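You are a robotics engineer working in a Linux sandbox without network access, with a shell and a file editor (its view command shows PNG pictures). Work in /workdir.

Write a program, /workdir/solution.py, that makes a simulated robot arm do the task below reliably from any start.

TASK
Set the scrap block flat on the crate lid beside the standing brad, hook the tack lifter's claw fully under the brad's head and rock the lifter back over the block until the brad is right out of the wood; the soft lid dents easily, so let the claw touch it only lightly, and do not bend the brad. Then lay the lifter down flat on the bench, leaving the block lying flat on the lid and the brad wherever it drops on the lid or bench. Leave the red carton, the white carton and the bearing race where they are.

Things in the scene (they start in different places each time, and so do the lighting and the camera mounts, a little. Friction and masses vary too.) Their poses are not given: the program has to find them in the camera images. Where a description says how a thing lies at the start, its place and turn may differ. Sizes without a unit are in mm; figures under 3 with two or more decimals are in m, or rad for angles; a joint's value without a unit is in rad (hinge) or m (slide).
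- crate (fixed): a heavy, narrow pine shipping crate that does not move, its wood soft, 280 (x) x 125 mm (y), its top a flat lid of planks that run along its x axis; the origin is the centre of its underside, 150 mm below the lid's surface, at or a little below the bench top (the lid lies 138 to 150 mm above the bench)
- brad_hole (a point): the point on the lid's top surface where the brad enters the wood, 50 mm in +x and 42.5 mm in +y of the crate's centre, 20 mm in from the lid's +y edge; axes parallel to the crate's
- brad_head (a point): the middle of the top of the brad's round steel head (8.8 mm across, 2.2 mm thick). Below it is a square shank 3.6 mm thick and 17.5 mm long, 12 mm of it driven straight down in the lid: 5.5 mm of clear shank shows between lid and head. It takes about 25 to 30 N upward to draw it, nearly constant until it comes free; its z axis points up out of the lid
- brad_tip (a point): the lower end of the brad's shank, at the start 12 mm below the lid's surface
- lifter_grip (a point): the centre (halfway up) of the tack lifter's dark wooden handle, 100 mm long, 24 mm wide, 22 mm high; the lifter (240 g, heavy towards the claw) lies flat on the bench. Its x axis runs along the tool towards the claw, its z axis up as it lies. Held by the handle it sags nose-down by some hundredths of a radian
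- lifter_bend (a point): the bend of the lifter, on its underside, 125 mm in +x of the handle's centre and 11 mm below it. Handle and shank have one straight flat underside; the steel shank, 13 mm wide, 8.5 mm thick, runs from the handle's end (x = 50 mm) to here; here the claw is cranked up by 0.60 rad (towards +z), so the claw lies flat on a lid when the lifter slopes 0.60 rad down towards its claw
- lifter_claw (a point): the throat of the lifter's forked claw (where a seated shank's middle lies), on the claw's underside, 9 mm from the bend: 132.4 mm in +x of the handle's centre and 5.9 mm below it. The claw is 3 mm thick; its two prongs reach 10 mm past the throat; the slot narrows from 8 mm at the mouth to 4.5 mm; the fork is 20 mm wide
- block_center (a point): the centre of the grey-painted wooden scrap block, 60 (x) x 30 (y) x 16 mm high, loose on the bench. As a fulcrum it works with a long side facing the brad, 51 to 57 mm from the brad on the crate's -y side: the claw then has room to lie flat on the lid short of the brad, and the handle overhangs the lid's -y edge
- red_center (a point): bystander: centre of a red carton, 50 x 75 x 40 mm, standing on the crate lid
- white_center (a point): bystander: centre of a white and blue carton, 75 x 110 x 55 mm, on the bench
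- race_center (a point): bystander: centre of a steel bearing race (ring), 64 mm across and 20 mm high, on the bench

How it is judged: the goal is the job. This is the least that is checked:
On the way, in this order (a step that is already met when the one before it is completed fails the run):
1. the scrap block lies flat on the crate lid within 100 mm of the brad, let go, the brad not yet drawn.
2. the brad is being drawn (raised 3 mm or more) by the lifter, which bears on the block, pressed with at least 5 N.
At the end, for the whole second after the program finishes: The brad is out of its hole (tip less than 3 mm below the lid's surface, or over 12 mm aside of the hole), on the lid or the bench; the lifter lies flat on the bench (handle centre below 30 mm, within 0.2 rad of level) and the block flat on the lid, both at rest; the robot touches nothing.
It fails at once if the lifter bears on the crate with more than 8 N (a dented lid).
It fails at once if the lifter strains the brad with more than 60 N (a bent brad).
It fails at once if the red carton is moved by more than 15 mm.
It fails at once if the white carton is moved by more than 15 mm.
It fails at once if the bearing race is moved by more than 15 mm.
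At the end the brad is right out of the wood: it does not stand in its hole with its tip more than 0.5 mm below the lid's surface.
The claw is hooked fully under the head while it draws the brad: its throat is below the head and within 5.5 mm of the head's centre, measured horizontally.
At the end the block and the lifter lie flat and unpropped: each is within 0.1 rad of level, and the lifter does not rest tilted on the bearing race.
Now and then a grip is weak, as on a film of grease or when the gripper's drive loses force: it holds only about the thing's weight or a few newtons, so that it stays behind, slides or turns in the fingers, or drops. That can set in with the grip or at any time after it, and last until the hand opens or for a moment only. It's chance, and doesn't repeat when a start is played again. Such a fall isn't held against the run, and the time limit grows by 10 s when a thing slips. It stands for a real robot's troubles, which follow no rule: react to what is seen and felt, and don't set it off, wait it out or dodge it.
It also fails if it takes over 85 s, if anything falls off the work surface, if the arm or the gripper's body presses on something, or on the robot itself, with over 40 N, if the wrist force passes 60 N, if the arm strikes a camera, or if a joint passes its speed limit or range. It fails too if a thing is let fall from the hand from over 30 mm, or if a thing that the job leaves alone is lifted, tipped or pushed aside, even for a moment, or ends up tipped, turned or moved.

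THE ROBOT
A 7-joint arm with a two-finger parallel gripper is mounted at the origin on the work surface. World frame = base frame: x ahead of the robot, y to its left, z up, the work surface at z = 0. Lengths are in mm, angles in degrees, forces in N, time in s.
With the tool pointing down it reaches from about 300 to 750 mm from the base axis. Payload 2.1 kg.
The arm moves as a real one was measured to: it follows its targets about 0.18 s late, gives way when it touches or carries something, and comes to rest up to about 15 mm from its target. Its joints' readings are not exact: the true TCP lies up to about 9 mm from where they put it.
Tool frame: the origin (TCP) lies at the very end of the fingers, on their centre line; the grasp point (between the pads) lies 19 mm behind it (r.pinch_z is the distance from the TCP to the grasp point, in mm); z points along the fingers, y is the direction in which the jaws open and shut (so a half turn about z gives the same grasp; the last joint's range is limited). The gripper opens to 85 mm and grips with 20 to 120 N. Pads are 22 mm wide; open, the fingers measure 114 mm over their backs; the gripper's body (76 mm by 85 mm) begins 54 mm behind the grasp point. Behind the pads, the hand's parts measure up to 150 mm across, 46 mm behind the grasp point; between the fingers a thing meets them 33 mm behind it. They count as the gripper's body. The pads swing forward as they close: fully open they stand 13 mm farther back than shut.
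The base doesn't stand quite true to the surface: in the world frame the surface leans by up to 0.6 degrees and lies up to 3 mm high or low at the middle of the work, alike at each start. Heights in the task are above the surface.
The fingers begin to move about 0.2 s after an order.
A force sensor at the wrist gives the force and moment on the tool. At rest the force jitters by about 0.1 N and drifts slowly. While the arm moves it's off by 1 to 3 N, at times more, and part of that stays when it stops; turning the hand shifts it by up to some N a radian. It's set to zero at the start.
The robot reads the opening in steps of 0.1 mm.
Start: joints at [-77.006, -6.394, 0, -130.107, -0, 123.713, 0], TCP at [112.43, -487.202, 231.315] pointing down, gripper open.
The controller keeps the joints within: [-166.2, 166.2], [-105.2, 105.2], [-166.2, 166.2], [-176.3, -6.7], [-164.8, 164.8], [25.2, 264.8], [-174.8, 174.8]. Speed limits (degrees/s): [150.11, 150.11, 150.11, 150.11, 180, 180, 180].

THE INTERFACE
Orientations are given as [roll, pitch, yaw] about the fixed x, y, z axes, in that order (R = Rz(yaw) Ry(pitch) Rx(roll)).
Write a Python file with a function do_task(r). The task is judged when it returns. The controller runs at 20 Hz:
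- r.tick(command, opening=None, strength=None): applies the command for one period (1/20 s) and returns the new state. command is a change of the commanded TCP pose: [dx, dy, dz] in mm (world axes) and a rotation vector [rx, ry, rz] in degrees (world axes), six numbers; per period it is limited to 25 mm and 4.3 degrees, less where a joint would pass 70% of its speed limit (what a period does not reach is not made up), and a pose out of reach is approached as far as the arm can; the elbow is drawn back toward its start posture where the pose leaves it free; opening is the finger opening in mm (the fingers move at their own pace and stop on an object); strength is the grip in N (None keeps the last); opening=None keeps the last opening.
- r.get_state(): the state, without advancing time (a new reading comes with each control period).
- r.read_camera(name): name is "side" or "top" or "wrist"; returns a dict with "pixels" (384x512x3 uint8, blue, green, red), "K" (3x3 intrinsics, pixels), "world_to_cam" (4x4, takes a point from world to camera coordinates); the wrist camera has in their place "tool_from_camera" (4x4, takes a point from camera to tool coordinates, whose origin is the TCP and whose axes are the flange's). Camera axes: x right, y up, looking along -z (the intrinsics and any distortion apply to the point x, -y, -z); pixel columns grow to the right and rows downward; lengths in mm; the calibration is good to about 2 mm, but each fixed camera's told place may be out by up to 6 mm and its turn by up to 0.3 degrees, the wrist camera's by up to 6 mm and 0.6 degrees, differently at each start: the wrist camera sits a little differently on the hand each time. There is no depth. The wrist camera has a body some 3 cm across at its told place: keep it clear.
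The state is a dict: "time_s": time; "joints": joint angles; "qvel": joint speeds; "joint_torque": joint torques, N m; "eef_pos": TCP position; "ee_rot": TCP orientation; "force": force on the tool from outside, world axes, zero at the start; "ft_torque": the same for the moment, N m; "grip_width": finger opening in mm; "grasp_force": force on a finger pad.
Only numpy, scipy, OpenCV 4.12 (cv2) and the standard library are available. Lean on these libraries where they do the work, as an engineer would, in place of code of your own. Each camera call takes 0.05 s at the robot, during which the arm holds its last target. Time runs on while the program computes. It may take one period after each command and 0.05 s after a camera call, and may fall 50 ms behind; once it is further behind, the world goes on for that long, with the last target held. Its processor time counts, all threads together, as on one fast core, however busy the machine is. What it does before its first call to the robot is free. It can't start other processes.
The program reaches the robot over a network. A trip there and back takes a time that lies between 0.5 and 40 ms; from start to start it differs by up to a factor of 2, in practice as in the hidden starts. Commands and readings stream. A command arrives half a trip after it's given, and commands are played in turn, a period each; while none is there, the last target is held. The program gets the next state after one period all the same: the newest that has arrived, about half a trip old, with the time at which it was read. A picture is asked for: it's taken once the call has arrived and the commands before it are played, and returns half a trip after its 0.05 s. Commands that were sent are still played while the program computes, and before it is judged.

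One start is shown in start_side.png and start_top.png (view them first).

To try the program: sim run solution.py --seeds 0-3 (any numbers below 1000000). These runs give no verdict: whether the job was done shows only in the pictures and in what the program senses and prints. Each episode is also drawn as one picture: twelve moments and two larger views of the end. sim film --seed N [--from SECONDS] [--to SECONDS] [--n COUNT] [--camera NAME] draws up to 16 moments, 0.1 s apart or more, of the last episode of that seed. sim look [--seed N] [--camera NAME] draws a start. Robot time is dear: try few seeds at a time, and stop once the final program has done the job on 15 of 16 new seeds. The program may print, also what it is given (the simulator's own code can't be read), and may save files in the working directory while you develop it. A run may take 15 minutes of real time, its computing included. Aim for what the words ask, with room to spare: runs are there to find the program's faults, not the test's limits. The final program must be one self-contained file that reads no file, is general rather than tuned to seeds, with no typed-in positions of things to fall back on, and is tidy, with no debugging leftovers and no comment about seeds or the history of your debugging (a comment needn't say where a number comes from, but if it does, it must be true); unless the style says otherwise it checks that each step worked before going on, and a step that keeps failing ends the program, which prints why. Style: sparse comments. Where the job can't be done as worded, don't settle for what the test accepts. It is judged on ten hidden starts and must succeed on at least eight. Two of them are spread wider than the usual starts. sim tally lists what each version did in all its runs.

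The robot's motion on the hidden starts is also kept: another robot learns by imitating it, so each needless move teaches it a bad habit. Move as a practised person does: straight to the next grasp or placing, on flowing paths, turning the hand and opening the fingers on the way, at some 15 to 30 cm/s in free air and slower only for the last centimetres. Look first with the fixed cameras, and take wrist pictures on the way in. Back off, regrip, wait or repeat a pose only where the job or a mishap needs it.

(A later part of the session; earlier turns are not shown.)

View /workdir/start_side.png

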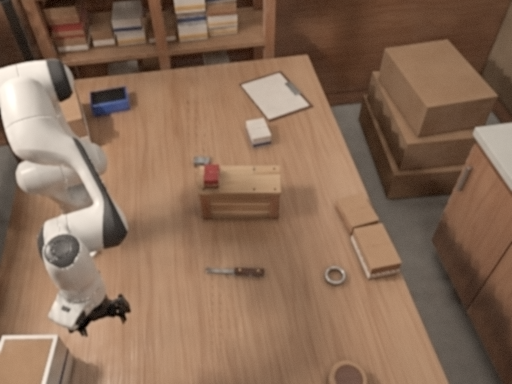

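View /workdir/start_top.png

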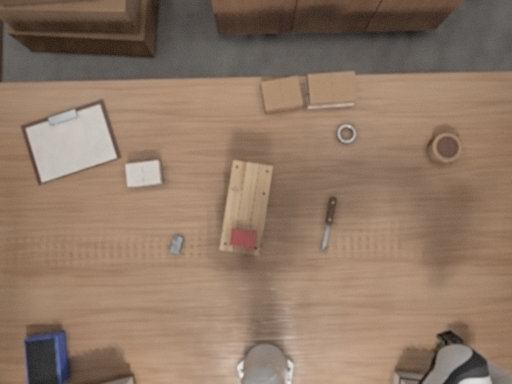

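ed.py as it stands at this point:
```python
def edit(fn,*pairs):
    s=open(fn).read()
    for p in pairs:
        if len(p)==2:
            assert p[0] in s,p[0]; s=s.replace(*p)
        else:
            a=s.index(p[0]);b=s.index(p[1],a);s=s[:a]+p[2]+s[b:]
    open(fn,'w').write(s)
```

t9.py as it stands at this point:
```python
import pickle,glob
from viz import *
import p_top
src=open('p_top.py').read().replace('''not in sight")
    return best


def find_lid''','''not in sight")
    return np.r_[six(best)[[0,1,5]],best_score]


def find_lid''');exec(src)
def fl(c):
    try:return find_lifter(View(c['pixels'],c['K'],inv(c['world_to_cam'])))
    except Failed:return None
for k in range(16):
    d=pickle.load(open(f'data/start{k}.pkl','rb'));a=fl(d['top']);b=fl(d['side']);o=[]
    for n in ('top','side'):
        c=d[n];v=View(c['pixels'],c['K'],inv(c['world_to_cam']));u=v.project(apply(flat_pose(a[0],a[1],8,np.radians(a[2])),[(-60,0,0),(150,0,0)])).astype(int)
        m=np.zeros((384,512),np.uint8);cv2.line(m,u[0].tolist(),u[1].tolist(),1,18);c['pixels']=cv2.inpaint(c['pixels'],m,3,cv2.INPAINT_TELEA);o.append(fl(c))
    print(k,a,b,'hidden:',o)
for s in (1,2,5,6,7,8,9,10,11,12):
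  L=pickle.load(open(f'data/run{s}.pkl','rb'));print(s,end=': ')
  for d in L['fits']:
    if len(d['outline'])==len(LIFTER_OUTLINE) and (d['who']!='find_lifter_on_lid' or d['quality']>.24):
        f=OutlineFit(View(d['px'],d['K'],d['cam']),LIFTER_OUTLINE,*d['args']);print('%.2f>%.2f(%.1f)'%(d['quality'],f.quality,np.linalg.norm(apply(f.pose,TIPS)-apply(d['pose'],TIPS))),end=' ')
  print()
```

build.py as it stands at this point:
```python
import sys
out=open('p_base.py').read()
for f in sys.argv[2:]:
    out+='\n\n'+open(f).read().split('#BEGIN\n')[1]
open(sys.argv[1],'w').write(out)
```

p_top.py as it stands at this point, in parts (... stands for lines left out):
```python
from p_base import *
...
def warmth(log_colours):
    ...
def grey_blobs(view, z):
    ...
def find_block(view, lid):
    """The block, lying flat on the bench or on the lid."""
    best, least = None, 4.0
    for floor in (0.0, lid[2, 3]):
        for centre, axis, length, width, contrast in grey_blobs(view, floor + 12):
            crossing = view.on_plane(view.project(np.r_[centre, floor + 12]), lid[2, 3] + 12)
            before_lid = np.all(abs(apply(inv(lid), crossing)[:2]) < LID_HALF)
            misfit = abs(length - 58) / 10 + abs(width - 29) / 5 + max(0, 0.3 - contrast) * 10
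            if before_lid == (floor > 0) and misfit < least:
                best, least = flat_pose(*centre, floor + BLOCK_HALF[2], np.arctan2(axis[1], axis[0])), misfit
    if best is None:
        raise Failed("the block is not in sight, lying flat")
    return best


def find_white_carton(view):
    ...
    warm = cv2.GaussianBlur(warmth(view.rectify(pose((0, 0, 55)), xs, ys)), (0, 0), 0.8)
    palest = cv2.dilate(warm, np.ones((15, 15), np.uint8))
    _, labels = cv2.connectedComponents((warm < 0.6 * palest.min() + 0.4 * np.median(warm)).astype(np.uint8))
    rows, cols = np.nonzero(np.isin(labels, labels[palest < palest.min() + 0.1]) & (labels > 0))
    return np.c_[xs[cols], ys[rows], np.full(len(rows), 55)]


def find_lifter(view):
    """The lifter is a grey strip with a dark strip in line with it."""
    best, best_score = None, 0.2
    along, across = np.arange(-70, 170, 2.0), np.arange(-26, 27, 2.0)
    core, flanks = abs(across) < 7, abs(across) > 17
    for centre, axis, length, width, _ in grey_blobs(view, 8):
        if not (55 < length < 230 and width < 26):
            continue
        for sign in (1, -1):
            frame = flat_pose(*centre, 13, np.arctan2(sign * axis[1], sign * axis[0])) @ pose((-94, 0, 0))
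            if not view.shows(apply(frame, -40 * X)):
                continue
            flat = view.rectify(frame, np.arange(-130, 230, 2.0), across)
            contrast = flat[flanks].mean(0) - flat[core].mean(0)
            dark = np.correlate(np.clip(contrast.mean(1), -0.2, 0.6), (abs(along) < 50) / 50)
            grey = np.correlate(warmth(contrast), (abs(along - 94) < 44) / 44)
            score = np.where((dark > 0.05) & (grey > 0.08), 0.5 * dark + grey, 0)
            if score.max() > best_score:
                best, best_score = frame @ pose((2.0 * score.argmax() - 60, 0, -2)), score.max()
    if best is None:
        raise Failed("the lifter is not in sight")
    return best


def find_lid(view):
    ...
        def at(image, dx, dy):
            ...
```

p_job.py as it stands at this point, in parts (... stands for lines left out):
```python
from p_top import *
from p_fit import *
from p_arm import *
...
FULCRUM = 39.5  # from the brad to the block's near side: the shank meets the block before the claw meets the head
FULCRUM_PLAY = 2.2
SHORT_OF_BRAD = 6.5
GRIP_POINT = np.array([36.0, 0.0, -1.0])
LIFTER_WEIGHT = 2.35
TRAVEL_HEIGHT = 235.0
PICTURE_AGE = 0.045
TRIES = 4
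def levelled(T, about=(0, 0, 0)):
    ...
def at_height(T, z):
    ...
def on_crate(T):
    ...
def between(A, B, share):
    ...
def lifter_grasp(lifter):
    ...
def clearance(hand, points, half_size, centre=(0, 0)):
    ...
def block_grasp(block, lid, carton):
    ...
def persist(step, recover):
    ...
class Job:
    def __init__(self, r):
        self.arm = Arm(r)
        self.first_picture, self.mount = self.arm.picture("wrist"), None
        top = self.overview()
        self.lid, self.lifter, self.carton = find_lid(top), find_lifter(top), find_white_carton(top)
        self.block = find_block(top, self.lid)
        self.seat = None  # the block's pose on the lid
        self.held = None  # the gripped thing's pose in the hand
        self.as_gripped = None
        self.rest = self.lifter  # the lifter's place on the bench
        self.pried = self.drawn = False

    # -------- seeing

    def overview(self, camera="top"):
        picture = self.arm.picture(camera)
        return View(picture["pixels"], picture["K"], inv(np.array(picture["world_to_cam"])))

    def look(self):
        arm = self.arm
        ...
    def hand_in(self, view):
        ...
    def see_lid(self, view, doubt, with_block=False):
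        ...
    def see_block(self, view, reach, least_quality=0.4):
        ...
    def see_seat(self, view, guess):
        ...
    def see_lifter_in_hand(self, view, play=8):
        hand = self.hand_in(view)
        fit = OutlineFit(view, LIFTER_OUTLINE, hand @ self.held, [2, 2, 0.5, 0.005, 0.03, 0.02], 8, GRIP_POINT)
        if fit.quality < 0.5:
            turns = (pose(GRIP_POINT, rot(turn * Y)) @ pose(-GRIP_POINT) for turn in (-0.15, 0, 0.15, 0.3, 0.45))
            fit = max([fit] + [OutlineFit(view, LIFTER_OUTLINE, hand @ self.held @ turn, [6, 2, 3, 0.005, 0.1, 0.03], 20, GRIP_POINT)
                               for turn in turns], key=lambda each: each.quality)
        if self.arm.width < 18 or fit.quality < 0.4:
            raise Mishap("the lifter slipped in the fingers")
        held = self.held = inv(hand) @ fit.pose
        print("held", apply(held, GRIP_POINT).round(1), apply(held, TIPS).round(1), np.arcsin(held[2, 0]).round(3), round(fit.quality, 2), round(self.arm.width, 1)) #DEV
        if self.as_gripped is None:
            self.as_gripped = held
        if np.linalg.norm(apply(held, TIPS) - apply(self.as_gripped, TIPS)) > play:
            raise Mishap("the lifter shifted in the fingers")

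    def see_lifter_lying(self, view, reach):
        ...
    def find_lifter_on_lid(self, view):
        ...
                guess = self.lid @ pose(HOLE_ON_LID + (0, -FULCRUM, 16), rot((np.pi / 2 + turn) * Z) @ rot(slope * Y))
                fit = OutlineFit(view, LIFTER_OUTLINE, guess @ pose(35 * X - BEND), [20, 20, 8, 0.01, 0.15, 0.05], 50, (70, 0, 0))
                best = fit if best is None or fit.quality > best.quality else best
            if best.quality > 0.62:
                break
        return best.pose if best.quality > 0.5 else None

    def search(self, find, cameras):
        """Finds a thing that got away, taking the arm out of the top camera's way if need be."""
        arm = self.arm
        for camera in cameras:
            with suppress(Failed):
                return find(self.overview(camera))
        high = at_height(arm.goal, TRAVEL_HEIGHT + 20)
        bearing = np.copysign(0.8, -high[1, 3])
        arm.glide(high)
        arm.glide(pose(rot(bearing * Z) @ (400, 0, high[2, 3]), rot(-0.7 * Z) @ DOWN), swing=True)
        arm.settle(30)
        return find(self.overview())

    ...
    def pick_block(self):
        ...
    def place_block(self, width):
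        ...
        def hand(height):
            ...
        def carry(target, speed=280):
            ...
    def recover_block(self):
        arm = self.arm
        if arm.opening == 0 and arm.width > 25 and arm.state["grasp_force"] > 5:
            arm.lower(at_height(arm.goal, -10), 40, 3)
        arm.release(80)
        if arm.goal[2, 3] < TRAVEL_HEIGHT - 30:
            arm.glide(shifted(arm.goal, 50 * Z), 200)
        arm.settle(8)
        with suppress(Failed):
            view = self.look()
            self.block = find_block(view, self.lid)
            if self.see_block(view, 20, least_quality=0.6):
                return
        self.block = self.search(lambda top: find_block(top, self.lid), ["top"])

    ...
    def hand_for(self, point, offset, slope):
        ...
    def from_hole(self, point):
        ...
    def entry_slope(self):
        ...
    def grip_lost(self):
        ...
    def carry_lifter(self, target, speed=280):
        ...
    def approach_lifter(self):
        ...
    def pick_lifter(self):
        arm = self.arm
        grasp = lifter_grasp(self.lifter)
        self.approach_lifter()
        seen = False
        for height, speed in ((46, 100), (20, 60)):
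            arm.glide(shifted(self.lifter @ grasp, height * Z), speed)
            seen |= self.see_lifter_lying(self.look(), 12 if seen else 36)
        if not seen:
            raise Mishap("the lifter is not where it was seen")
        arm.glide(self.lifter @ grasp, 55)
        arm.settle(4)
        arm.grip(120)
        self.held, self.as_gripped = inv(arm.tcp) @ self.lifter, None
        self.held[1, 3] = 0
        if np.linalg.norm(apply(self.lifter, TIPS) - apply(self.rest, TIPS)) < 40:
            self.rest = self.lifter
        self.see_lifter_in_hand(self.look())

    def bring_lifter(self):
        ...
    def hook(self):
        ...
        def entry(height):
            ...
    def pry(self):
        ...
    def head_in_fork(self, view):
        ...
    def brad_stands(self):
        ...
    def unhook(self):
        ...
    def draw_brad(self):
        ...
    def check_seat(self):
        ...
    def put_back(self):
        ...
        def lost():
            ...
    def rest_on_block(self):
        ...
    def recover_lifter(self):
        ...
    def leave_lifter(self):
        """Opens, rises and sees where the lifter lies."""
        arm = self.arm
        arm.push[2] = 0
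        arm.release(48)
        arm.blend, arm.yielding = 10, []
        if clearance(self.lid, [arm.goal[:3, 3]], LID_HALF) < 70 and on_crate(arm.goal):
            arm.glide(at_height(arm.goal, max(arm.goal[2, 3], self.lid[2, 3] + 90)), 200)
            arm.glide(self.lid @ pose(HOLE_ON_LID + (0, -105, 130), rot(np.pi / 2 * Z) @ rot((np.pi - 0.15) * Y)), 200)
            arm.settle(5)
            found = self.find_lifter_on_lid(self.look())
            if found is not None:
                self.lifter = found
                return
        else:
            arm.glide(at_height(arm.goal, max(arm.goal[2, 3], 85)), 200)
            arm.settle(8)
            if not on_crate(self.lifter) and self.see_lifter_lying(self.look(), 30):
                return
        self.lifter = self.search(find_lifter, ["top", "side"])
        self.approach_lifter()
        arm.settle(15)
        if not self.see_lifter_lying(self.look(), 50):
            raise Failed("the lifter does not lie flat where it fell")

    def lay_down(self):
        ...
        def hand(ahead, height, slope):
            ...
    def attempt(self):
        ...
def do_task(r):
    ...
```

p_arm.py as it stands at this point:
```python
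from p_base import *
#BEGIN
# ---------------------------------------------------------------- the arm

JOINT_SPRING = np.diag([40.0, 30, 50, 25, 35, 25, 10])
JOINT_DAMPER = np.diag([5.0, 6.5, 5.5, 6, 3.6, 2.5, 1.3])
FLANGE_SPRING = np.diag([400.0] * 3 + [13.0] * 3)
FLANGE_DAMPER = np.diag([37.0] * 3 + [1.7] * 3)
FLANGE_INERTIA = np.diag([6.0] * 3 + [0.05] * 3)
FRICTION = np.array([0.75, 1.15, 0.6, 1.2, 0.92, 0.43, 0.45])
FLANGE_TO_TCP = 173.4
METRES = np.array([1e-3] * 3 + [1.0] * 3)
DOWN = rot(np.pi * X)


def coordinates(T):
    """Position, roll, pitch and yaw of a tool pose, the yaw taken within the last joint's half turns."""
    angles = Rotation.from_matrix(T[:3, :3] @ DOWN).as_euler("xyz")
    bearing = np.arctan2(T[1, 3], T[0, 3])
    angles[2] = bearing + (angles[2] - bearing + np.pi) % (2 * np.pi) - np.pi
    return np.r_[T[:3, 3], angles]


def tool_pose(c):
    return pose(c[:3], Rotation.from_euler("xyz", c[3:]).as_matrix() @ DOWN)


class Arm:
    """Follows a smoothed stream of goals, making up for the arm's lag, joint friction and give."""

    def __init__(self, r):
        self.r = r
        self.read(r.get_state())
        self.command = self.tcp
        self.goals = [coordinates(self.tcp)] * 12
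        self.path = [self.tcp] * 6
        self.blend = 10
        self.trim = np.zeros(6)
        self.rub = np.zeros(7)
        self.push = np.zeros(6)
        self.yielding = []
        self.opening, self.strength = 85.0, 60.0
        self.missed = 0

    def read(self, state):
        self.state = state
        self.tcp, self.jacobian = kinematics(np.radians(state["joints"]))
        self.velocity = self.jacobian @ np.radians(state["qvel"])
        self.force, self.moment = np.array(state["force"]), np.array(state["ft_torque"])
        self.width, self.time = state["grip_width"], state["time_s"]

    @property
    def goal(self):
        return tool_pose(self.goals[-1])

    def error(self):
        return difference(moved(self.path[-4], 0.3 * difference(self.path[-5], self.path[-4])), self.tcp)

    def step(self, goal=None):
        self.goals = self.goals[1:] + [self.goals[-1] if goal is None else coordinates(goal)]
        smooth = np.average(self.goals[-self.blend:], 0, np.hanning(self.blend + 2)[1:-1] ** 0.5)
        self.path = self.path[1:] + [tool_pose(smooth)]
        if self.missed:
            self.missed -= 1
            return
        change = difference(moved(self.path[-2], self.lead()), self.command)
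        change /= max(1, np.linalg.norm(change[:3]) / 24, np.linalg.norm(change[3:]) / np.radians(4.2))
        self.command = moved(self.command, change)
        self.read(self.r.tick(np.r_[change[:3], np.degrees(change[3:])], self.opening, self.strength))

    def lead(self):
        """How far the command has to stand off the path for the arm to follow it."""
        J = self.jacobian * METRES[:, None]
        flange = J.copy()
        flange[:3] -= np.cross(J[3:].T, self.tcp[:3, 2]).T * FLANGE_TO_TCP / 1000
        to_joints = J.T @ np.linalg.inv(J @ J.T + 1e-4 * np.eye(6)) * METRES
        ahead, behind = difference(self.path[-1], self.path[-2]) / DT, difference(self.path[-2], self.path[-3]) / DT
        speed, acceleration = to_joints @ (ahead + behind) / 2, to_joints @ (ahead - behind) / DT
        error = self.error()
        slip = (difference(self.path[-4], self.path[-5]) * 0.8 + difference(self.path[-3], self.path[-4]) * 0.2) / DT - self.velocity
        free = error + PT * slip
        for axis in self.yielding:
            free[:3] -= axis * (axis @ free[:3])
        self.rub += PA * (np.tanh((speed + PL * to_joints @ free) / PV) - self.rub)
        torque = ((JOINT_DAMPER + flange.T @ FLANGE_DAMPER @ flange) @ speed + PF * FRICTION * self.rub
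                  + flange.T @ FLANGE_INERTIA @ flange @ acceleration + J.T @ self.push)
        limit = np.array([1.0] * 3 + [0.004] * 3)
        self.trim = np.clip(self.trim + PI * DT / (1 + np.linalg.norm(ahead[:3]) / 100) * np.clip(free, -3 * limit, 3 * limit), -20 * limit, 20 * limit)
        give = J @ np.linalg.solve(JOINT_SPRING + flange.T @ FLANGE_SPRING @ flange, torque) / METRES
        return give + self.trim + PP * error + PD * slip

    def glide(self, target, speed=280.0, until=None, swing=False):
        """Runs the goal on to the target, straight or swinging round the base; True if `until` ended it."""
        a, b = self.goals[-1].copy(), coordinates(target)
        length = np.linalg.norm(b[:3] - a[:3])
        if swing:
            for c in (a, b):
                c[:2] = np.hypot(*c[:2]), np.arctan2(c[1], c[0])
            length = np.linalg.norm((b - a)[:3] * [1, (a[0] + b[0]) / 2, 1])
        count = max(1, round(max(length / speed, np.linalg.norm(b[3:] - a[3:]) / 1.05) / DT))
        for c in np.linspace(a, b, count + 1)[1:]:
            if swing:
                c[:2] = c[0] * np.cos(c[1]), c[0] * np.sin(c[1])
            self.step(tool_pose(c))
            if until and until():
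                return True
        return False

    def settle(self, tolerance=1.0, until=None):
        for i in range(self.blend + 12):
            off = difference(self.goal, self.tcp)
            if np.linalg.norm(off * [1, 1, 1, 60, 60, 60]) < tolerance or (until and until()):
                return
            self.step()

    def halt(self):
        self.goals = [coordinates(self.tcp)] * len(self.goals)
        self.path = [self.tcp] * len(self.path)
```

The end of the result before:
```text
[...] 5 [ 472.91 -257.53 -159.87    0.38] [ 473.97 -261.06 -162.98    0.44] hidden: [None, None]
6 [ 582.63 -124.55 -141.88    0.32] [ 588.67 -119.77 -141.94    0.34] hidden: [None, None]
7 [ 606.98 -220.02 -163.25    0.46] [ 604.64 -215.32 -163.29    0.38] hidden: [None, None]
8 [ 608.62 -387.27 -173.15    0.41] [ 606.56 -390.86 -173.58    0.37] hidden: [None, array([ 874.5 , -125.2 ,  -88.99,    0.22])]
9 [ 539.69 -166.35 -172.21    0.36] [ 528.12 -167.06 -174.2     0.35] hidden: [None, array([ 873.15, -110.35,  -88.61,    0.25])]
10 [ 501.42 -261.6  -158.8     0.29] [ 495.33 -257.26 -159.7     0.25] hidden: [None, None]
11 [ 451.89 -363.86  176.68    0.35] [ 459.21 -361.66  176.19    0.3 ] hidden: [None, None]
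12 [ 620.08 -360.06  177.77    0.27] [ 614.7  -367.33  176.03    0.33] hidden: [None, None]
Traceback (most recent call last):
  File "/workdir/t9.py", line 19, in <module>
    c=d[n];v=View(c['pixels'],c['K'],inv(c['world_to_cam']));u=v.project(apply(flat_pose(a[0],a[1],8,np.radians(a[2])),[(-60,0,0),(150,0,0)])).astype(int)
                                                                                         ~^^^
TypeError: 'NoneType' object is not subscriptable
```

```bash
cd /workdir; python3 - <<'E'
from ed import edit
edit('p_top.py',("def find_lifter","    if best is None:\n        raise Failed(\"the lifter",'''def find_lifter(view):
    """The lifter on the bench: a grey strip with wood on both sides, and a darker or greyer strip in line with it."""
    best, best_score = None, 0.15
    along, across = np.arange(-70, 170, 2.0), np.arange(-26, 27, 2.0)
    handle, shank = (abs(along) < 50) / 50, (abs(along - 94) < 44) / 44
    for centre, axis, length, width, _ in grey_blobs(view, 8):
        if not (55 < length < 230 and width < 26 and np.linalg.norm(centre) < 830):
            continue
        for sign in (1, -1):
            frame = flat_pose(*centre, 13, np.arctan2(sign * axis[1], sign * axis[0])) @ pose((-94, 0, 0))
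            flat = view.rectify(frame, np.arange(-130, 230, 2.0), across)
            contrasts = [flat[side * across > 17].mean(0) - flat[abs(across) < 7].mean(0) for side in (1, -1)]
            greyer = np.minimum(*map(warmth, contrasts))
            darker = np.clip(np.mean(contrasts, (0, 2)), -0.2, 0.6)
            grey, dark = np.correlate(greyer, shank), np.correlate(darker, handle)
            score = np.where(grey > 0.1, 0.5 * dark + grey, 0)
            if score.max() > best_score:
                best, best_score = frame @ pose((2.0 * score.argmax() - 60, 0, -2)), score.max()
'''.replace("darker or greyer","darker")))
E
python3 t9.py
```

```text
0 [ 593.27 -182.79 -174.29    0.39] [ 581.78 -186.93 -176.12    0.42] hidden: [None, None]
1 [ 538.7  -252.16  161.3     0.35] [ 541.83 -268.81  158.96    0.37] hidden: [None, None]
2 [ 526.82 -239.92 -171.38    0.29] [ 535.74 -235.16 -172.12    0.3 ] hidden: [None, None]
3 [ 632.29 -310.89 -156.22    0.34] [ 637.34 -308.7  -155.85    0.29] hidden: [None, None]
4 [ 541.42 -188.68  174.55    0.36] [ 538.65 -194.58  174.82    0.23] hidden: [None, array([671.17, 237.47,  81.53,   0.2 ])]
5 [ 472.91 -257.53 -159.87    0.38] [ 473.97 -261.06 -162.98    0.44] hidden: [None, None]
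6 [ 582.63 -124.55 -141.88    0.31] [ 588.67 -119.77 -141.94    0.33] hidden: [None, None]
7 [ 606.98 -220.02 -163.25    0.45] [ 604.64 -215.32 -163.29    0.37] hidden: [None, None]
8 [ 608.62 -387.27 -173.15    0.4 ] [ 606.56 -390.86 -173.58    0.36] hidden: [None, None]
9 [ 539.69 -166.35 -172.21    0.36] [ 528.12 -167.06 -174.2     0.34] hidden: [None, None]
10 [ 501.42 -261.6  -158.8     0.29] [ 495.33 -257.26 -159.7     0.25] hidden: [None, None]
11 [ 451.89 -363.86  176.68    0.34] [ 459.21 -361.66  176.19    0.29] hidden: [None, None]
12 [ 620.08 -360.06  177.77    0.26] [ 614.7  -367.33  176.03    0.31] hidden: [None, None]
13 [ 349.5  -350.36   -4.67    0.28] [ 519.42 -375.01  172.87    0.37] hidden: [None, None]
14 [ 640.77 -183.67  175.88    0.35] [ 641.8  -192.47  175.85    0.3 ] hidden: [None, None]
15 [ 521.47 -232.66 -166.52    0.35] [ 517.54 -238.22 -167.67    0.38] hidden: [None, None]
1: 0.95>0.87(0.1) 0.94>0.86(0.2) 0.91>0.85(0.0) 0.69>0.67(0.1) 0.75>0.76(0.1) 0.73>0.73(0.2) 0.74>0.79(0.0) 0.71>0.65(0.0) 0.94>0.84(0.1) 
2: 0.87>0.88(0.1) 0.84>0.81(0.0) 0.78>0.80(0.1) 0.83>0.80(0.0) 0.96>0.96(0.0) 0.76>0.77(0.1) 0.77>0.80(0.2) 0.74>0.71(0.2) 0.63>0.59(0.1) 0.72>0.69(0.1) 0.66>0.57(0.5) 0.61>0.58(0.0) 0.74>0.77(0.1) 0.83>0.79(0.0) 
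5: 0.83>0.83(0.1) 0.97>0.97(0.1) 0.99>0.99(0.1) 0.72>0.80(0.1) 0.75>0.81(0.1) 0.85>0.86(0.0) 0.72>0.79(0.2) 0.94>0.95(0.1) 0.94>0.98(0.1) 
6: 1.00>1.00(0.1) 1.00>1.00(0.1) 0.99>0.98(0.0) 1.00>1.00(0.2) 0.98>0.96(0.1) 1.00>1.00(0.1) 0.99>0.99(0.0) 0.66>0.77(0.2) 0.70>0.69(0.1) 0.70>0.69(0.1) 0.64>0.63(0.1) 0.62>0.65(0.6) 1.00>1.00(0.1) 1.00>1.00(0.2) 1.00>1.00(0.1) 1.00>0.99(0.0) 0.63>0.74(0.3) 0.67>0.70(0.1) 0.71>0.69(0.0) 0.60>0.63(0.2) 0.70>0.82(0.1) 0.65>0.65(0.1) 1.00>1.00(0.1) 
7: 0.99>0.99(0.1) 1.00>1.00(0.1) 0.99>0.99(0.1) 0.65>0.86(0.1) 0.73>0.72(0.2) 0.78>0.77(0.0) 0.74>0.74(0.2) 0.79>0.85(0.0) 0.84>0.88(0.0) 0.99>0.99(0.1) 
8: 0.98>0.98(0.1) 0.98>0.95(0.0) 0.99>0.97(0.0) 0.73>0.81(0.0) 0.76>0.80(0.1) 0.72>0.75(0.1) 0.69>0.67(0.1) 0.67>0.72(0.1) 0.97>0.96(0.0) 
9: 0.87>0.88(0.1) 1.00>1.00(0.1) 0.98>0.98(0.1) 0.50>0.77(2.3) 0.77>0.75(1.5) 0.71>0.83(0.1) 0.75>0.83(0.2) 0.56>0.62(0.3) 0.53>0.54(2.1) 0.98>0.99(0.1) 1.00>1.00(0.2) 0.97>0.98(0.1) 0.99>0.99(0.1) 0.63>0.70(0.2) 0.75>0.75(0.1) 0.75>0.75(0.1) 0.73>0.74(0.0) 0.79>0.79(0.1) 0.87>0.88(0.0) 0.74>0.75(0.1) 0.85>0.85(0.1) 0.73>0.72(0.2) 0.74>0.78(0.1) 0.80>0.75(0.1) 0.84>0.85(0.1) 0.75>0.76(0.1) 0.63>0.60(0.1) 0.81>0.81(0.1) 0.98>0.99(0.1) 
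10: 0.93>0.93(0.1) 0.99>0.99(0.1) 0.98>0.99(0.1) 0.52>0.89(0.5) 0.62>0.55(0.2) 0.65>0.73(0.1) 0.26>0.24(0.5) 0.26>0.26(0.1) 0.26>0.30(2.8) 0.29>0.34(4.5) 0.25>0.25(0.4) 0.00>0.15(28.1) 0.12>0.13(11.4) 0.12>0.14(1.1) 0.02>0.05(19.1) 0.06>0.06(3.3) 0.06>0.09(1.5) 0.00>0.05(21.1) 0.03>0.03(0.1) 0.00>0.04(18.4) 
11: 0.64>0.60(0.1) 0.92>0.91(0.0) 0.98>0.94(0.0) 0.07>0.09(3.2) 0.89>0.89(0.3) 1.00>1.00(0.1) 1.00>1.00(0.1) 0.43>0.52(2.9) 0.49>0.48(1.5) 0.50>0.65(2.8) 0.42>0.61(16.5) 0.42>0.43(1.7) 0.41>0.51(19.2) 0.65>0.77(0.2) 0.70>0.74(0.1) 0.74>0.72(0.1) 0.70>0.78(0.0) 0.66>0.64(0.0) 0.99>0.99(0.1) 
12: 0.86>0.86(0.1) 0.88>0.87(0.2) 0.82>0.82(0.1) 0.60>0.70(0.1) 0.63>0.70(0.1) 0.65>0.67(0.1) 0.72>0.81(0.1) 0.85>0.87(0.1) 0.84>0.89(0.3)
```

```bash
cd /workdir; python3 - <<'E'
from ed import edit
edit('p_top.py',("def find_lifter(view):","def find_lifter(*views):"),("    for centre, axis, length, width, _ in grey_blobs(view, 8):","    for view, (centre, axis, length, width, _) in ((view, blob) for view in views for blob in grey_blobs(view, 8)):"),
("np.where(grey > 0.1, 0.5","np.where((grey > 0.1) & (dark > 0.06), 0.5"))
edit('p_job.py',("        top = self.overview()\n","        self.seat = None","""        top, side = self.overview("top"), self.overview("side")
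        self.lid, self.carton = find_lid(top), find_white_carton(top)
        self.block, self.lifter = find_block(top, self.lid), find_lifter(top, side)
"""),('camera="top"','camera'),
("def search(self, find, cameras)","def search(self, find)"),
("        for camera in cameras:","        high =","        with suppress(Failed):\n            return find()\n"),
("return find(self.overview())","return find()"),
('lambda top: find_block(top, self.lid), ["top"]','lambda: find_block(self.overview("top"), self.lid)'),
('find_lifter, ["top", "side"]','lambda: find_lifter(self.overview("top"), self.overview("side"))'),("12 if seen else 36","12 if seen else 42"),
("            fit = max([fit] + [Out","        if self.arm.width < 18 or fit","""            askew = max((OutlineFit(view, LIFTER_OUTLINE, hand @ self.held @ turn, [6, 2, 3, 0.005, 0.1, 0.03], 20, GRIP_POINT)
                         for turn in turns), key=lambda each: each.quality)
            if askew.quality > fit.quality + 0.15:
                fit = askew
"""),("self.arm.width < 18 or fit.quality < 0.4","self.arm.width < 18 or fit.quality < 0.35"))
edit('p_arm.py',("METRES = ","""FRICTION_SHARE = 0.8
BREAKAWAY_SPEED = 0.009
GAIN_P, GAIN_I, GAIN_D = 0.3, 4.0, 0.05
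METRES = """),("0.8 * FRICTION *","FRICTION_SHARE * FRICTION *"),("/ 0.009)","/ BREAKAWAY_SPEED)"),("0.3 * error + 0.05 * slip","GAIN_P * error + GAIN_D * slip"),
("        limit = np.array","        give =","""        unit = np.array([1.0] * 3 + [0.004] * 3)
        gain = GAIN_I * DT / (1 + np.linalg.norm(ahead[:3]) / 100)
        self.trim = np.clip(self.trim + gain * np.clip(free, -3 * unit, 3 * unit), -20 * unit, 20 * unit)
"""),
("        slip = (difference","        for axis","        slip = difference(self.path[-4], self.path[-5]) / DT * 0.8 + difference(self.path[-3], self.path[-4]) / DT * 0.2\n        slip -= self.velocity\n        free = error + DT * slip\n"),
("        self.blend = 10\n","        self.blend = 10  # periods over which the goals are smoothed\n"),("self.push = np.zeros(6)\n","self.push = np.zeros(6)  # force and moment to exert\n"),
("        self.yielding = []\n        self.opening, self.strength = 85","        self.yielding = []  # axes along which the arm acts as a plain spring\n        self.opening, self.strength = 85"),
("    def error(self):\n",'    def error(self):\n        """Where the hand should be by now, given the delay, less where it is."""\n'))
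E
sed -i 's/a=fl(d\[.top.\]);b=fl(d\[.side.\])/a=find_lifter(*[View(d[n]["pixels"],d[n]["K"],inv(d[n]["world_to_cam"])) for n in ("top","side")]);b=fl(d["top"])/' t9.py; python3 t9.py 2>/dev/null| head -16
cat > final.sh <<'E'
python3 build.py solution.py p_top.py p_fit.py p_arm.py p_job.py; sed -i '/#DEV/d' solution.py
E
bash final.sh; sed -n '/the job$/,$p' solution.py
```

```text
0 [ 581.78 -186.93 -176.12    0.42] [ 593.27 -182.79 -174.29    0.39] hidden: [None, None]
1 [ 541.83 -268.81  158.96    0.37] [ 538.7  -252.16  161.3     0.35] hidden: [None, None]
2 [ 535.74 -235.16 -172.12    0.3 ] [ 526.82 -239.92 -171.38    0.29] hidden: [None, None]
3 [ 632.29 -310.89 -156.22    0.34] [ 632.29 -310.89 -156.22    0.34] hidden: [None, None]
4 [ 541.42 -188.68  174.55    0.36] [ 541.42 -188.68  174.55    0.36] hidden: [None, array([671.17, 237.47,  81.53,   0.2 ])]
5 [ 473.97 -261.06 -162.98    0.44] [ 472.91 -257.53 -159.87    0.38] hidden: [None, None]
6 [ 588.67 -119.77 -141.94    0.33] [ 582.63 -124.55 -141.88    0.31] hidden: [None, None]
7 [ 606.98 -220.02 -163.25    0.45] [ 606.98 -220.02 -163.25    0.45] hidden: [None, None]
8 [ 608.62 -387.27 -173.15    0.4 ] [ 608.62 -387.27 -173.15    0.4 ] hidden: [None, None]
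9 [ 539.69 -166.35 -172.21    0.36] [ 539.69 -166.35 -172.21    0.36] hidden: [None, None]
10 [ 501.42 -261.6  -158.8     0.29] [ 501.42 -261.6  -158.8     0.29] hidden: [None, None]
11 [ 451.89 -363.86  176.68    0.34] [ 451.89 -363.86  176.68    0.34] hidden: [None, None]
12 [ 614.7  -367.33  176.03    0.31] [ 620.08 -360.06  177.77    0.26] hidden: [None, None]
13 [ 519.42 -375.01  172.87    0.37] None hidden: [None, None]
14 [ 640.77 -183.67  175.88    0.35] [ 640.77 -183.67  175.88    0.35] hidden: [None, None]
15 [ 517.54 -238.22 -167.67    0.38] [ 521.47 -232.66 -166.52    0.35] hidden: [None, None]
# ---------------------------------------------------------------- the job

FULCRUM = 39.5  # from the brad to the block's near side: the shank meets the block before the claw meets the head
FULCRUM_PLAY = 2.2
SHORT_OF_BRAD = 6.5
GRIP_POINT = np.array([36.0, 0.0, -1.0])
LIFTER_WEIGHT = 2.35
TRAVEL_HEIGHT = 235.0
PICTURE_AGE = 0.045
TRIES = 4


def levelled(T, about=(0, 0, 0)):
    return pose(apply(T, about), rot(yaw_of(T) * Z)) @ pose(-np.array(about, float))


def at_height(T, z):
    return shifted(T, (z - T[2, 3]) * Z)


def on_crate(T):
    return T[2, 3] > LID_HEIGHT - 30


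def between(A, B, share):
    return tool_pose((1 - share) * coordinates(A) + share * coordinates(B))


def lifter_grasp(lifter):
    """The hand's pose on the lifter: leaning back, so that the camera sees the claw, as far as reach allows."""
    for lean in np.arange(0.58, -0.01, -0.02):
        grasp = pose(GRIP_POINT, rot((np.pi - lean) * Y))
        hand = lifter @ grasp
        to_wrist = apply(hand, -TOOL_LENGTH * Z) - LINKS[0][1] * Z
        along = to_wrist @ hand[:3, 2]
        if np.hypot(along, np.sqrt(to_wrist @ to_wrist - along ** 2) - LINKS[6][0]) < 695:
            break
    return grasp


def clearance(hand, points, half_size, centre=(0, 0)):
    """Least distance, seen from above, between the points and a rectangle that moves with the hand."""
    return (abs(apply(inv(hand), points)[:, :2] - centre) - half_size).max(1).min(initial=np.inf)


def block_grasp(block, lid, carton):
    """The block's frame, the hand's pose in it and the width gripped: by the ends, unless there is no room."""
    corners = [(x, y, 0) for x, y in LID_HALF * [(1, 1), (-1, 1), (-1, -1), (1, -1), (1, 1)]]
    crate = apply(lid, edges(corners, DARK, 4)[:, :3])
    choices = []
    for turn, width, preference in ((-np.pi / 2, 60, 4), (0, 30, 0)):
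        grasp = pose((0, 0, -5), rot(turn * Z) @ DOWN)
        for frame in (block, block @ pose(rotation=rot(np.pi * Z))):
            hand = frame @ grasp
            room = 10 if on_crate(block) else min(
                10, clearance(hand, carton, (20, 32 + width / 2)), clearance(hand, crate, (20, 70)),
                clearance(hand, crate, (42, 42)), clearance(hand, crate, (18, 18), (-70, 0)))
            if abs(coordinates(hand)[5] - np.arctan2(hand[1, 3], hand[0, 3])) < 2.9:
                choices.append((room + preference - abs(yaw_of(inv(lid) @ frame)), frame, grasp, width))
    return max(choices, key=lambda choice: choice[0])[1:]


def persist(step, recover):
    for tries_left in reversed(range(TRIES)):
        try:
            return step()
        except Mishap as mishap:
            print(f"Mishap: {mishap}")
            recover()
            if not tries_left:
                raise Failed(f"{mishap}, after {TRIES} tries") from None


class Job:
    def __init__(self, r):
        self.arm = Arm(r)
        self.first_picture, self.mount = self.arm.picture("wrist"), None
        top, side = self.overview("top"), self.overview("side")
        self.lid, self.carton = find_lid(top), find_white_carton(top)
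        self.block, self.lifter = find_block(top, self.lid), find_lifter(top, side)
        self.seat = None  # the block's pose on the lid
        self.held = None  # the gripped thing's pose in the hand
        self.as_gripped = None
        self.rest = self.lifter  # the lifter's place on the bench
        self.pried = self.drawn = False

    # -------- seeing

    def overview(self, camera):
        picture = self.arm.picture(camera)
        return View(picture["pixels"], picture["K"], inv(np.array(picture["world_to_cam"])))

    def look(self):
        arm = self.arm
        picture = arm.picture("wrist")
        if self.mount is None:
            self.mount = calibrate_mount([self.first_picture, picture], arm.width)
        return View(picture["pixels"], picture["K"], moved(arm.tcp, -PICTURE_AGE * arm.velocity) @ self.mount)

    def hand_in(self, view):
        return view.camera @ inv(self.mount)

    def see_lid(self, view, doubt, with_block=False):
        outline = np.vstack([HEAD_OUTLINE, NAIL_OUTLINE])
        if with_block:
            outline = np.vstack([outline, block_outline(view, self.lid @ self.seat, self.seat)])
        fit = OutlineFit(view, outline, self.lid, [doubt, doubt, doubt / 2, 0.004, 0.004, doubt / 300], 4 * doubt, HOLE_ON_LID)
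        if fit.matched.sum() < 14:
            raise Mishap("the brad and the lid's nails are not in sight")
        self.lid = levelled(fit.pose, HOLE_ON_LID)

    def see_block(self, view, reach, least_quality=0.4):
        fit = OutlineFit(view, block_outline(view, self.block), self.block, [8, 8, 4, 0.005, 0.005, 0.06], reach)
        if fit.quality > least_quality:
            self.block = levelled(fit.pose)
        return fit.quality > least_quality

    def see_seat(self, view, guess):
        block = at_height(levelled(guess), self.lid[2, 3] + BLOCK_HALF[2])
        fit = OutlineFit(view, block_outline(view, block), block, [3, 3, 0.1, 0.002, 0.002, 0.05], 16)
        self.block = levelled(fit.pose)
        seat = inv(self.lid) @ self.block
        aside, ahead, _ = apply(inv(seat), HOLE_ON_LID)
        self.fulcrum = ahead - BLOCK_HALF[1]
        in_place = abs(self.fulcrum - FULCRUM) < FULCRUM_PLAY and abs(aside) < 12 and abs(yaw_of(seat)) < 0.12
        self.seat = seat if in_place and fit.quality > 0.3 else None

    def see_lifter_in_hand(self, view, play=8):
        hand = self.hand_in(view)
        fit = OutlineFit(view, LIFTER_OUTLINE, hand @ self.held, [2, 2, 0.5, 0.005, 0.03, 0.02], 8, GRIP_POINT)
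        if fit.quality < 0.5:
            turns = (pose(GRIP_POINT, rot(turn * Y)) @ pose(-GRIP_POINT) for turn in (-0.15, 0, 0.15, 0.3, 0.45))
            askew = max((OutlineFit(view, LIFTER_OUTLINE, hand @ self.held @ turn, [6, 2, 3, 0.005, 0.1, 0.03], 20, GRIP_POINT)
                         for turn in turns), key=lambda each: each.quality)
            if askew.quality > fit.quality + 0.15:
                fit = askew
        if self.arm.width < 18 or fit.quality < 0.35:
            raise Mishap("the lifter slipped in the fingers")
        held = self.held = inv(hand) @ fit.pose
        if self.as_gripped is None:
            self.as_gripped = held
        if np.linalg.norm(apply(held, TIPS) - apply(self.as_gripped, TIPS)) > play:
            raise Mishap("the lifter shifted in the fingers")

    def see_lifter_lying(self, view, reach):
        fit = OutlineFit(view, LIFTER_OUTLINE, self.lifter, [8, 8, 5, 0.005, 0.005, 0.06], reach, (70, 0, 0))
        if fit.quality > 0.45:
            self.lifter = fit.pose if on_crate(self.lifter) else levelled(fit.pose, GRIP_POINT)
        return fit.quality > 0.45

    def find_lifter_on_lid(self, view):
        best = None
        for turn in sorted(np.arange(-0.56, 0.57, 0.07), key=abs):
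            for slope in (0.4, 0.0):
                guess = self.lid @ pose(HOLE_ON_LID + (0, -FULCRUM, 16), rot((np.pi / 2 + turn) * Z) @ rot(slope * Y))
                fit = OutlineFit(view, LIFTER_OUTLINE, guess @ pose(35 * X - BEND), [20, 20, 8, 0.01, 0.15, 0.05], 50, (70, 0, 0))
                best = fit if best is None or fit.quality > best.quality else best
            if best.quality > 0.62:
                break
        return best.pose if best.quality > 0.5 else None

    def search(self, find):
        """Finds a thing that got away, taking the arm out of the top camera's way if need be."""
        arm = self.arm
        with suppress(Failed):
            return find()
        high = at_height(arm.goal, TRAVEL_HEIGHT + 20)
        bearing = np.copysign(0.8, -high[1, 3])
        arm.glide(high)
        arm.glide(pose(rot(bearing * Z) @ (400, 0, high[2, 3]), rot(-0.7 * Z) @ DOWN), swing=True)
        arm.settle(30)
        return find()

    # -------- the block

    def pick_block(self):
        arm = self.arm
        self.block, grasp, width = block_grasp(self.block, self.lid, self.carton)
        if np.linalg.norm((self.block - arm.goal)[:2, 3]) > 40:
            if arm.goal[2, 3] < TRAVEL_HEIGHT - 20:
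                arm.glide(at_height(arm.goal, TRAVEL_HEIGHT))
            arm.glide(at_height(self.block @ grasp, TRAVEL_HEIGHT), 290, swing=True)
            arm.glide(shifted(self.block @ grasp, 80 * Z))
        if arm.goal[2, 3] > self.block[2, 3] + 10:
            seen = False
            for height, speed in ((50, 110), (22, 65)):
                arm.glide(shifted(self.block @ grasp, height * Z), speed)
                seen |= self.see_block(self.look(), 14 if seen else 36)
                arm.opening = width + 14.0
            if not seen:
                raise Mishap("the block is not where it was seen")
        arm.glide(self.block @ grasp, 60)
        arm.settle(5)
        arm.grip(40)
        self.held = inv(arm.tcp) @ self.block
        self.held[1, 3] = 0
        return width

    def place_block(self, width):
        arm = self.arm
        seat = pose(HOLE_ON_LID + (0, -FULCRUM - BLOCK_HALF[1], BLOCK_HALF[2]))

        def hand(height):
            return shifted(self.lid @ seat @ inv(self.held), height * Z)

        def carry(target, speed=280):
            if arm.glide(target, speed, lambda: abs(arm.width - width) > 5):
                raise Mishap("the block is not in the fingers")

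        if np.linalg.norm((hand(0) - arm.goal)[:2, 3]) > 25:
            carry(at_height(arm.goal, self.lid[2, 3] + 80))
            carry(hand(55))
        for height, speed, doubt in ((24, 80, 8), (9, 40, 3)):
            carry(hand(height), speed)
            view = self.look()
            self.see_lid(view, doubt)
            block = self.hand_in(view) @ self.held
            fit = OutlineFit(view, block_outline(view, block), block, [3, 3, 0.5, 0.005, 0.005, 0.02], 14)
            if fit.quality > 0.3:
                self.held = inv(self.hand_in(view)) @ fit.pose
        carry(hand(4), 25)
        arm.lower(hand(-14), 12, 1.5)
        arm.release(width + 20)
        view = self.look()
        self.see_lid(view, 3)
        self.see_seat(view, arm.tcp @ self.held)
        if self.seat is None:
            raise Mishap("the block is off its place")

    def recover_block(self):
        arm = self.arm
        if arm.opening == 0 and arm.width > 25 and arm.state["grasp_force"] > 5:
            arm.lower(at_height(arm.goal, -10), 40, 3)
        arm.release(80)
        if arm.goal[2, 3] < TRAVEL_HEIGHT - 30:
            arm.glide(shifted(arm.goal, 50 * Z), 200)
        arm.settle(8)
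        with suppress(Failed):
            view = self.look()
            self.block = find_block(view, self.lid)
            if self.see_block(view, 20, least_quality=0.6):
                return
        self.block = self.search(lambda: find_block(self.overview("top"), self.lid))

    # -------- the lifter

    def hand_for(self, point, offset, slope):
        """The hand's pose that puts a point of the lifter at an offset from the hole."""
        lifter = self.lid @ pose(HOLE_ON_LID + offset, rot(np.pi / 2 * Z) @ rot(slope * Y)) @ pose(-point)
        return lifter @ inv(self.held)

    def from_hole(self, point):
        return apply(inv(self.lid) @ self.arm.tcp @ self.held, point) - HOLE_ON_LID

    def entry_slope(self):
        """The least slope at which the shank clears the block while the prongs touch down short of the brad."""
        for dip in np.arange(0.04, 0.26, 0.01):
            if 19 * np.sin(dip) + (self.fulcrum - SHORT_OF_BRAD - 19 * np.cos(dip)) * np.tan(CRANK + dip) > 17.5:
                break
        return CRANK + dip

    def grip_lost(self):
        return self.arm.width < 18 or self.arm.slack > 0.22

    def carry_lifter(self, target, speed=280):
        if self.arm.glide(target, speed, self.grip_lost):
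            raise Mishap("the grip on the lifter gave way")

    def approach_lifter(self):
        arm = self.arm
        above = shifted(self.lifter @ lifter_grasp(self.lifter), 75 * Z)
        if np.linalg.norm((above - arm.goal)[:2, 3]) > 80:
            arm.glide(at_height(arm.goal, max(arm.goal[2, 3], self.lid[2, 3] + 70)), 240)
            arm.opening = 48.0
            arm.glide(at_height(between(arm.goal, above, 0.65), arm.goal[2, 3] - 12))
        if arm.goal[2, 3] > above[2, 3] + 15:
            arm.glide(above)

    def pick_lifter(self):
        arm = self.arm
        grasp = lifter_grasp(self.lifter)
        self.approach_lifter()
        seen = False
        for height, speed in ((46, 100), (20, 60)):
            arm.glide(shifted(self.lifter @ grasp, height * Z), speed)
            seen |= self.see_lifter_lying(self.look(), 12 if seen else 42)
        if not seen:
            raise Mishap("the lifter is not where it was seen")
        arm.glide(self.lifter @ grasp, 55)
        arm.settle(4)
        arm.grip(120)
        self.held, self.as_gripped = inv(arm.tcp) @ self.lifter, None
        self.held[1, 3] = 0
        if np.linalg.norm(apply(self.lifter, TIPS) - apply(self.rest, TIPS)) < 40:
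            self.rest = self.lifter
        self.see_lifter_in_hand(self.look())

    def bring_lifter(self):
        arm = self.arm
        above = self.hand_for(TIPS, (0, -SHORT_OF_BRAD - 4, 58), self.entry_slope())
        arm.push[2] = LIFTER_WEIGHT
        cramped = clearance(self.lid, apply(self.lifter, [TIPS, -50 * X]), LID_HALF) < 70
        away = np.sign(apply(inv(self.lid), arm.goal[:3, 3])[1]) * self.lid[:3, 1]
        self.carry_lifter(shifted(arm.goal, 30 * Z + (20 * away if cramped else 0)), 200)
        self.carry_lifter(at_height(between(arm.goal, above, 0 if cramped else 0.2), self.lid[2, 3] + 80))
        self.carry_lifter(above)
        self.see_lifter_in_hand(self.look())
        self.held = self.as_gripped
        self.carry_lifter(shifted(above, -22 * Z), 130)

    def hook(self):
        """Touches the prongs down short of the brad and slides them under its head; True if the throat is home."""
        arm = self.arm

        def entry(height):
            return self.hand_for(TIPS, (0, -SHORT_OF_BRAD, height), self.entry_slope())

        for height, speed, doubt in ((17, 60, 5), (7, 25, 2)):
            self.carry_lifter(entry(height), speed)
            view = self.look()
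            self.see_lifter_in_hand(view)
            self.see_lid(view, doubt, with_block=True)
        arm.glide(entry(4), 12)
        if not arm.lower(entry(-10), 7, 0.9, self.grip_lost):
            raise Mishap("the claw did not come down on the lid")
        height = self.from_hole(TIPS)[2]
        arm.blend, arm.yielding = 4, [Z]
        give = np.array([0, 0, height - 0.3])
        for ahead in np.arange(-SHORT_OF_BRAD, 15, 0.5):
            felt = (arm.force - arm.free_force) @ self.lid[:3, :3]
            give[0] += 0.05 * (felt[0] - np.clip(felt[0], -1, 1))
            give[2] += 0.08 * np.clip(felt[2] - 1.3, -1, 5)
            slope = np.interp(ahead, (2 - SHORT_OF_BRAD, 11), (self.entry_slope(), CRANK + 0.01))
            arm.step(self.hand_for(TIPS, give + ahead * Y, slope))
            if self.grip_lost():
                raise Mishap("the grip on the lifter gave way")
            if felt[1] < -4:
                break
        arm.halt()
        view = self.look()
        self.see_lifter_in_hand(view)
        self.see_lid(view, 2, with_block=True)
        return np.linalg.norm(self.from_hole(THROAT)[:2]) < 2.8

    def pry(self):
        """Rocks the lifter back, pressing down only once the block carries it and the heel is off the lid."""
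        arm = self.arm
        start = self.from_hole(THROAT)
        for slope in np.r_[np.arange(CRANK, 0.05, -0.012), [0.05] * 3]:
            rock = CRANK - slope
            heel = 2 * BLOCK_HALF[2] - 1 - (self.fulcrum - 9 * np.cos(rock)) * np.tan(slope)
            ease = np.interp(rock, (0, 0.08, 0.2, 0.55), (0, -1.2, -1.2, 0))
            arm.yielding = [X, Y, Z] if heel > 0 else [Z]
            arm.push[2] = LIFTER_WEIGHT - np.interp(heel, (1, 4), (0, 8))
            arm.step(self.hand_for(THROAT, start + (0, ease, max(heel, 0) + 9 * np.sin(rock)), slope))
            self.pried |= heel > 5
            if self.grip_lost() or np.linalg.norm(arm.force) > 25:
                break
        arm.push[2] = LIFTER_WEIGHT
        view = self.look()
        self.see_lifter_in_hand(view, play=np.inf)
        if self.grip_lost() or self.from_hole(THROAT)[2] - start[2] < 14:
            raise Mishap("the lifter gave way in the fingers")
        arm.halt()
        arm.blend, arm.yielding = 10, []
        return self.head_in_fork(view) or not self.brad_stands()

    def head_in_fork(self, view):
        claw = self.hand_in(view) @ self.held @ pose(on_claw(0, 0), rot(-CRANK * Y))
        if view.project(apply(claw, 12 * X))[1] < 1:
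            return False
        slot = warmth(view.rectify(claw, [9.5, 10.5, 11.5], [-0.7, 0, 0.7])).mean()
        wood = np.median(warmth(view.rectify(self.lid, np.arange(85, 115, 3), np.arange(-30, 30, 3))))
        return slot < 0.55 * wood

    def brad_stands(self):
        """Moves the claw aside and looks for a head at any height over the hole."""
        arm = self.arm
        arm.glide(shifted(arm.goal, 15 * Z), 80)
        arm.glide(self.hand_for(TIPS, (24, -15, 45), 0.15), 120)
        arm.settle(10)
        view = self.look()
        self.see_lid(view, 3, with_block=True)
        fits = [OutlineFit(view, HEAD_OUTLINE, shifted(self.lid, lift * Z), [0.5, 0.5, 1.5, 0, 0, 0], 2) for lift in range(0, 13, 3)]
        return max(fit.quality for fit in fits) > 0.55

    def unhook(self):
        """Backs the claw out from under the head, if it is there, and lifts it clear."""
        arm = self.arm
        arm.halt()
        arm.push[2], arm.blend = LIFTER_WEIGHT, 6
        aside, ahead, height = self.from_hole(TIPS)
        if abs(aside) < 6 and 2 - SHORT_OF_BRAD < ahead < 16 and height < 20:
            arm.yielding = [Z]
            arm.glide(self.hand_for(TIPS, (aside, min(ahead, 8), 1), CRANK + 0.05), 40)
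            arm.glide(self.hand_for(TIPS, (aside, -SHORT_OF_BRAD - 1, 1), self.entry_slope()), 15)
        arm.yielding = []
        self.carry_lifter(shifted(arm.goal, 5 * Z), 25)
        self.carry_lifter(shifted(arm.goal, 22 * Z), 70)
        arm.settle(4)
        arm.halt()
        arm.blend = 10

    def draw_brad(self):
        if on_crate(self.lifter):
            self.check_seat()
        else:
            self.bring_lifter()
        if self.pried and not self.brad_stands():
            return
        for _ in range(3):
            if self.hook() and self.pry():
                return
            print("The claw did not take the brad")
            self.unhook()
            self.check_seat()
        raise Mishap("the claw keeps missing the brad")

    def check_seat(self):
        self.carry_lifter(self.hand_for(TIPS, (0, -SHORT_OF_BRAD, 30), CRANK), 80)
        self.arm.settle(8)
        view = self.look()
        self.see_lid(view, 2)
        self.see_seat(view, self.lid @ self.seat)
        if self.seat is None:
            raise Mishap("the block has shifted")

    def put_back(self):
        """Returns a lifter that may sit askew in the fingers, letting the bench turn it level."""
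        arm = self.arm
        self.lifter = self.rest
        rest = self.rest @ lifter_grasp(self.rest)

        def lost():
            return arm.width < 10

        way = []
        if clearance(self.lid, [arm.goal[:3, 3]], LID_HALF) < 110 and on_crate(arm.goal):
            height = max(arm.goal[2, 3], self.lid[2, 3] + 130)
            way = [at_height(between(arm.goal, rest, 0.1), height), at_height(between(arm.goal, rest, 0.7), height - 20)]
        for target in way + [shifted(rest, min(80, arm.tcp[2, 3] - rest[2, 3]) * Z)]:
            if lost() or arm.glide(target, 220, lost):
                return
        arm.settle(15, lost)
        if arm.lower(shifted(rest, -20 * Z), 40, 3, lost) and arm.tcp[2, 3] > rest[2, 3] + 6:
            arm.strength = 20.0
            arm.lower(shifted(rest, -15 * Z), 30, 8, lost)

    def rest_on_block(self):
        """Lets the handle down until block and lid carry the lifter."""
        arm = self.arm
        arm.halt()
        slope = -np.arcsin((arm.tcp @ self.held)[2, 0])
        edge = self.lid @ pose(HOLE_ON_LID + (0, -self.fulcrum, 2 * BLOCK_HALF[2]))
        arm.push[2], arm.yielding = 0, [X, Y, Z]
        arm.glide(edge @ pose(rotation=rot(max(0, slope - 0.45) * X)) @ inv(edge) @ arm.tcp, 40)
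        arm.settle(6)
        arm.halt()

    def recover_lifter(self):
        arm = self.arm
        if arm.opening == 0:
            if np.linalg.norm(self.from_hole(THROAT)) < 24:
                self.rest_on_block()
            else:
                arm.blend, arm.yielding = 10, []
                self.put_back()
        self.leave_lifter()

    def leave_lifter(self):
        """Opens, rises and sees where the lifter lies."""
        arm = self.arm
        arm.push[2] = 0
        arm.release(48)
        arm.blend, arm.yielding = 10, []
        if clearance(self.lid, [arm.goal[:3, 3]], LID_HALF) < 70 and on_crate(arm.goal):
            arm.glide(at_height(arm.goal, max(arm.goal[2, 3], self.lid[2, 3] + 90)), 200)
            arm.glide(self.lid @ pose(HOLE_ON_LID + (0, -105, 130), rot(np.pi / 2 * Z) @ rot((np.pi - 0.15) * Y)), 200)
            arm.settle(5)
            found = self.find_lifter_on_lid(self.look())
            if found is not None:
                self.lifter = found
                return
        else:
            arm.glide(at_height(arm.goal, max(arm.goal[2, 3], 85)), 200)
            arm.settle(8)
            if not on_crate(self.lifter) and self.see_lifter_lying(self.look(), 30):
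                return
        self.lifter = self.search(lambda: find_lifter(self.overview("top"), self.overview("side")))
        self.approach_lifter()
        arm.settle(15)
        if not self.see_lifter_lying(self.look(), 50):
            raise Failed("the lifter does not lie flat where it fell")

    def lay_down(self):
        """Goes down nose first, so that the bench takes the brad out of the fork, then draws back and levels."""
        arm = self.arm
        room = clearance(self.lid, apply(self.rest, [TIPS + 50 * X]), LID_HALF)
        self.lifter = self.rest @ pose(-np.clip(30 - room, 0, 30) * X)

        def hand(ahead, height, slope):
            return self.lifter @ pose(BEND + (ahead, 0, height), rot(slope * Y)) @ pose(-BEND) @ inv(self.held)

        self.carry_lifter(shifted(arm.goal, 45 * Z), 150)
        self.carry_lifter(at_height(between(arm.goal, hand(24, 55, 0.55), 0.7), arm.goal[2, 3] + 10))
        self.carry_lifter(hand(24, 55, 0.55))
        self.carry_lifter(hand(24, 22, 0.75), 70)
        self.see_lifter_in_hand(self.look(), play=15)
        arm.yielding = [Z]
        for ahead, height, slope, speed in ((24, 9, 0.8, 40), (4, 9, 0.8, 70), (0, 10, 0.5, 90), (0, 9, 0.2, 70), (0, 6, 0.01, 45)):
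            self.carry_lifter(hand(ahead, height, slope), speed)
        if not arm.lower(hand(0, -25, 0.01), 18, 3):
            raise Mishap("the lifter did not meet the bench")
        if arm.tcp[2, 3] > hand(0, 4, 0.01)[2, 3]:  # propped on a brad that is wedged in the fork
            arm.lower(hand(0, -25, 0.01), 25, 6)

    def attempt(self):
        if self.drawn and not on_crate(self.lifter):
            return
        if self.seat is None and not on_crate(self.lifter):
            persist(lambda: self.place_block(self.pick_block()), self.recover_block)
        self.pick_lifter()
        if on_crate(self.lifter):
            self.unhook()
        if not self.drawn:
            self.draw_brad()
            self.drawn = True
        self.lay_down()
        self.leave_lifter()


def do_task(r):
    try:
        job = Job(r)
        persist(job.attempt, job.recover_lifter)
        print("The brad is out and the lifter lies on the bench")
    except Failed as reason:
        print(f"Stopped: {reason}")
```

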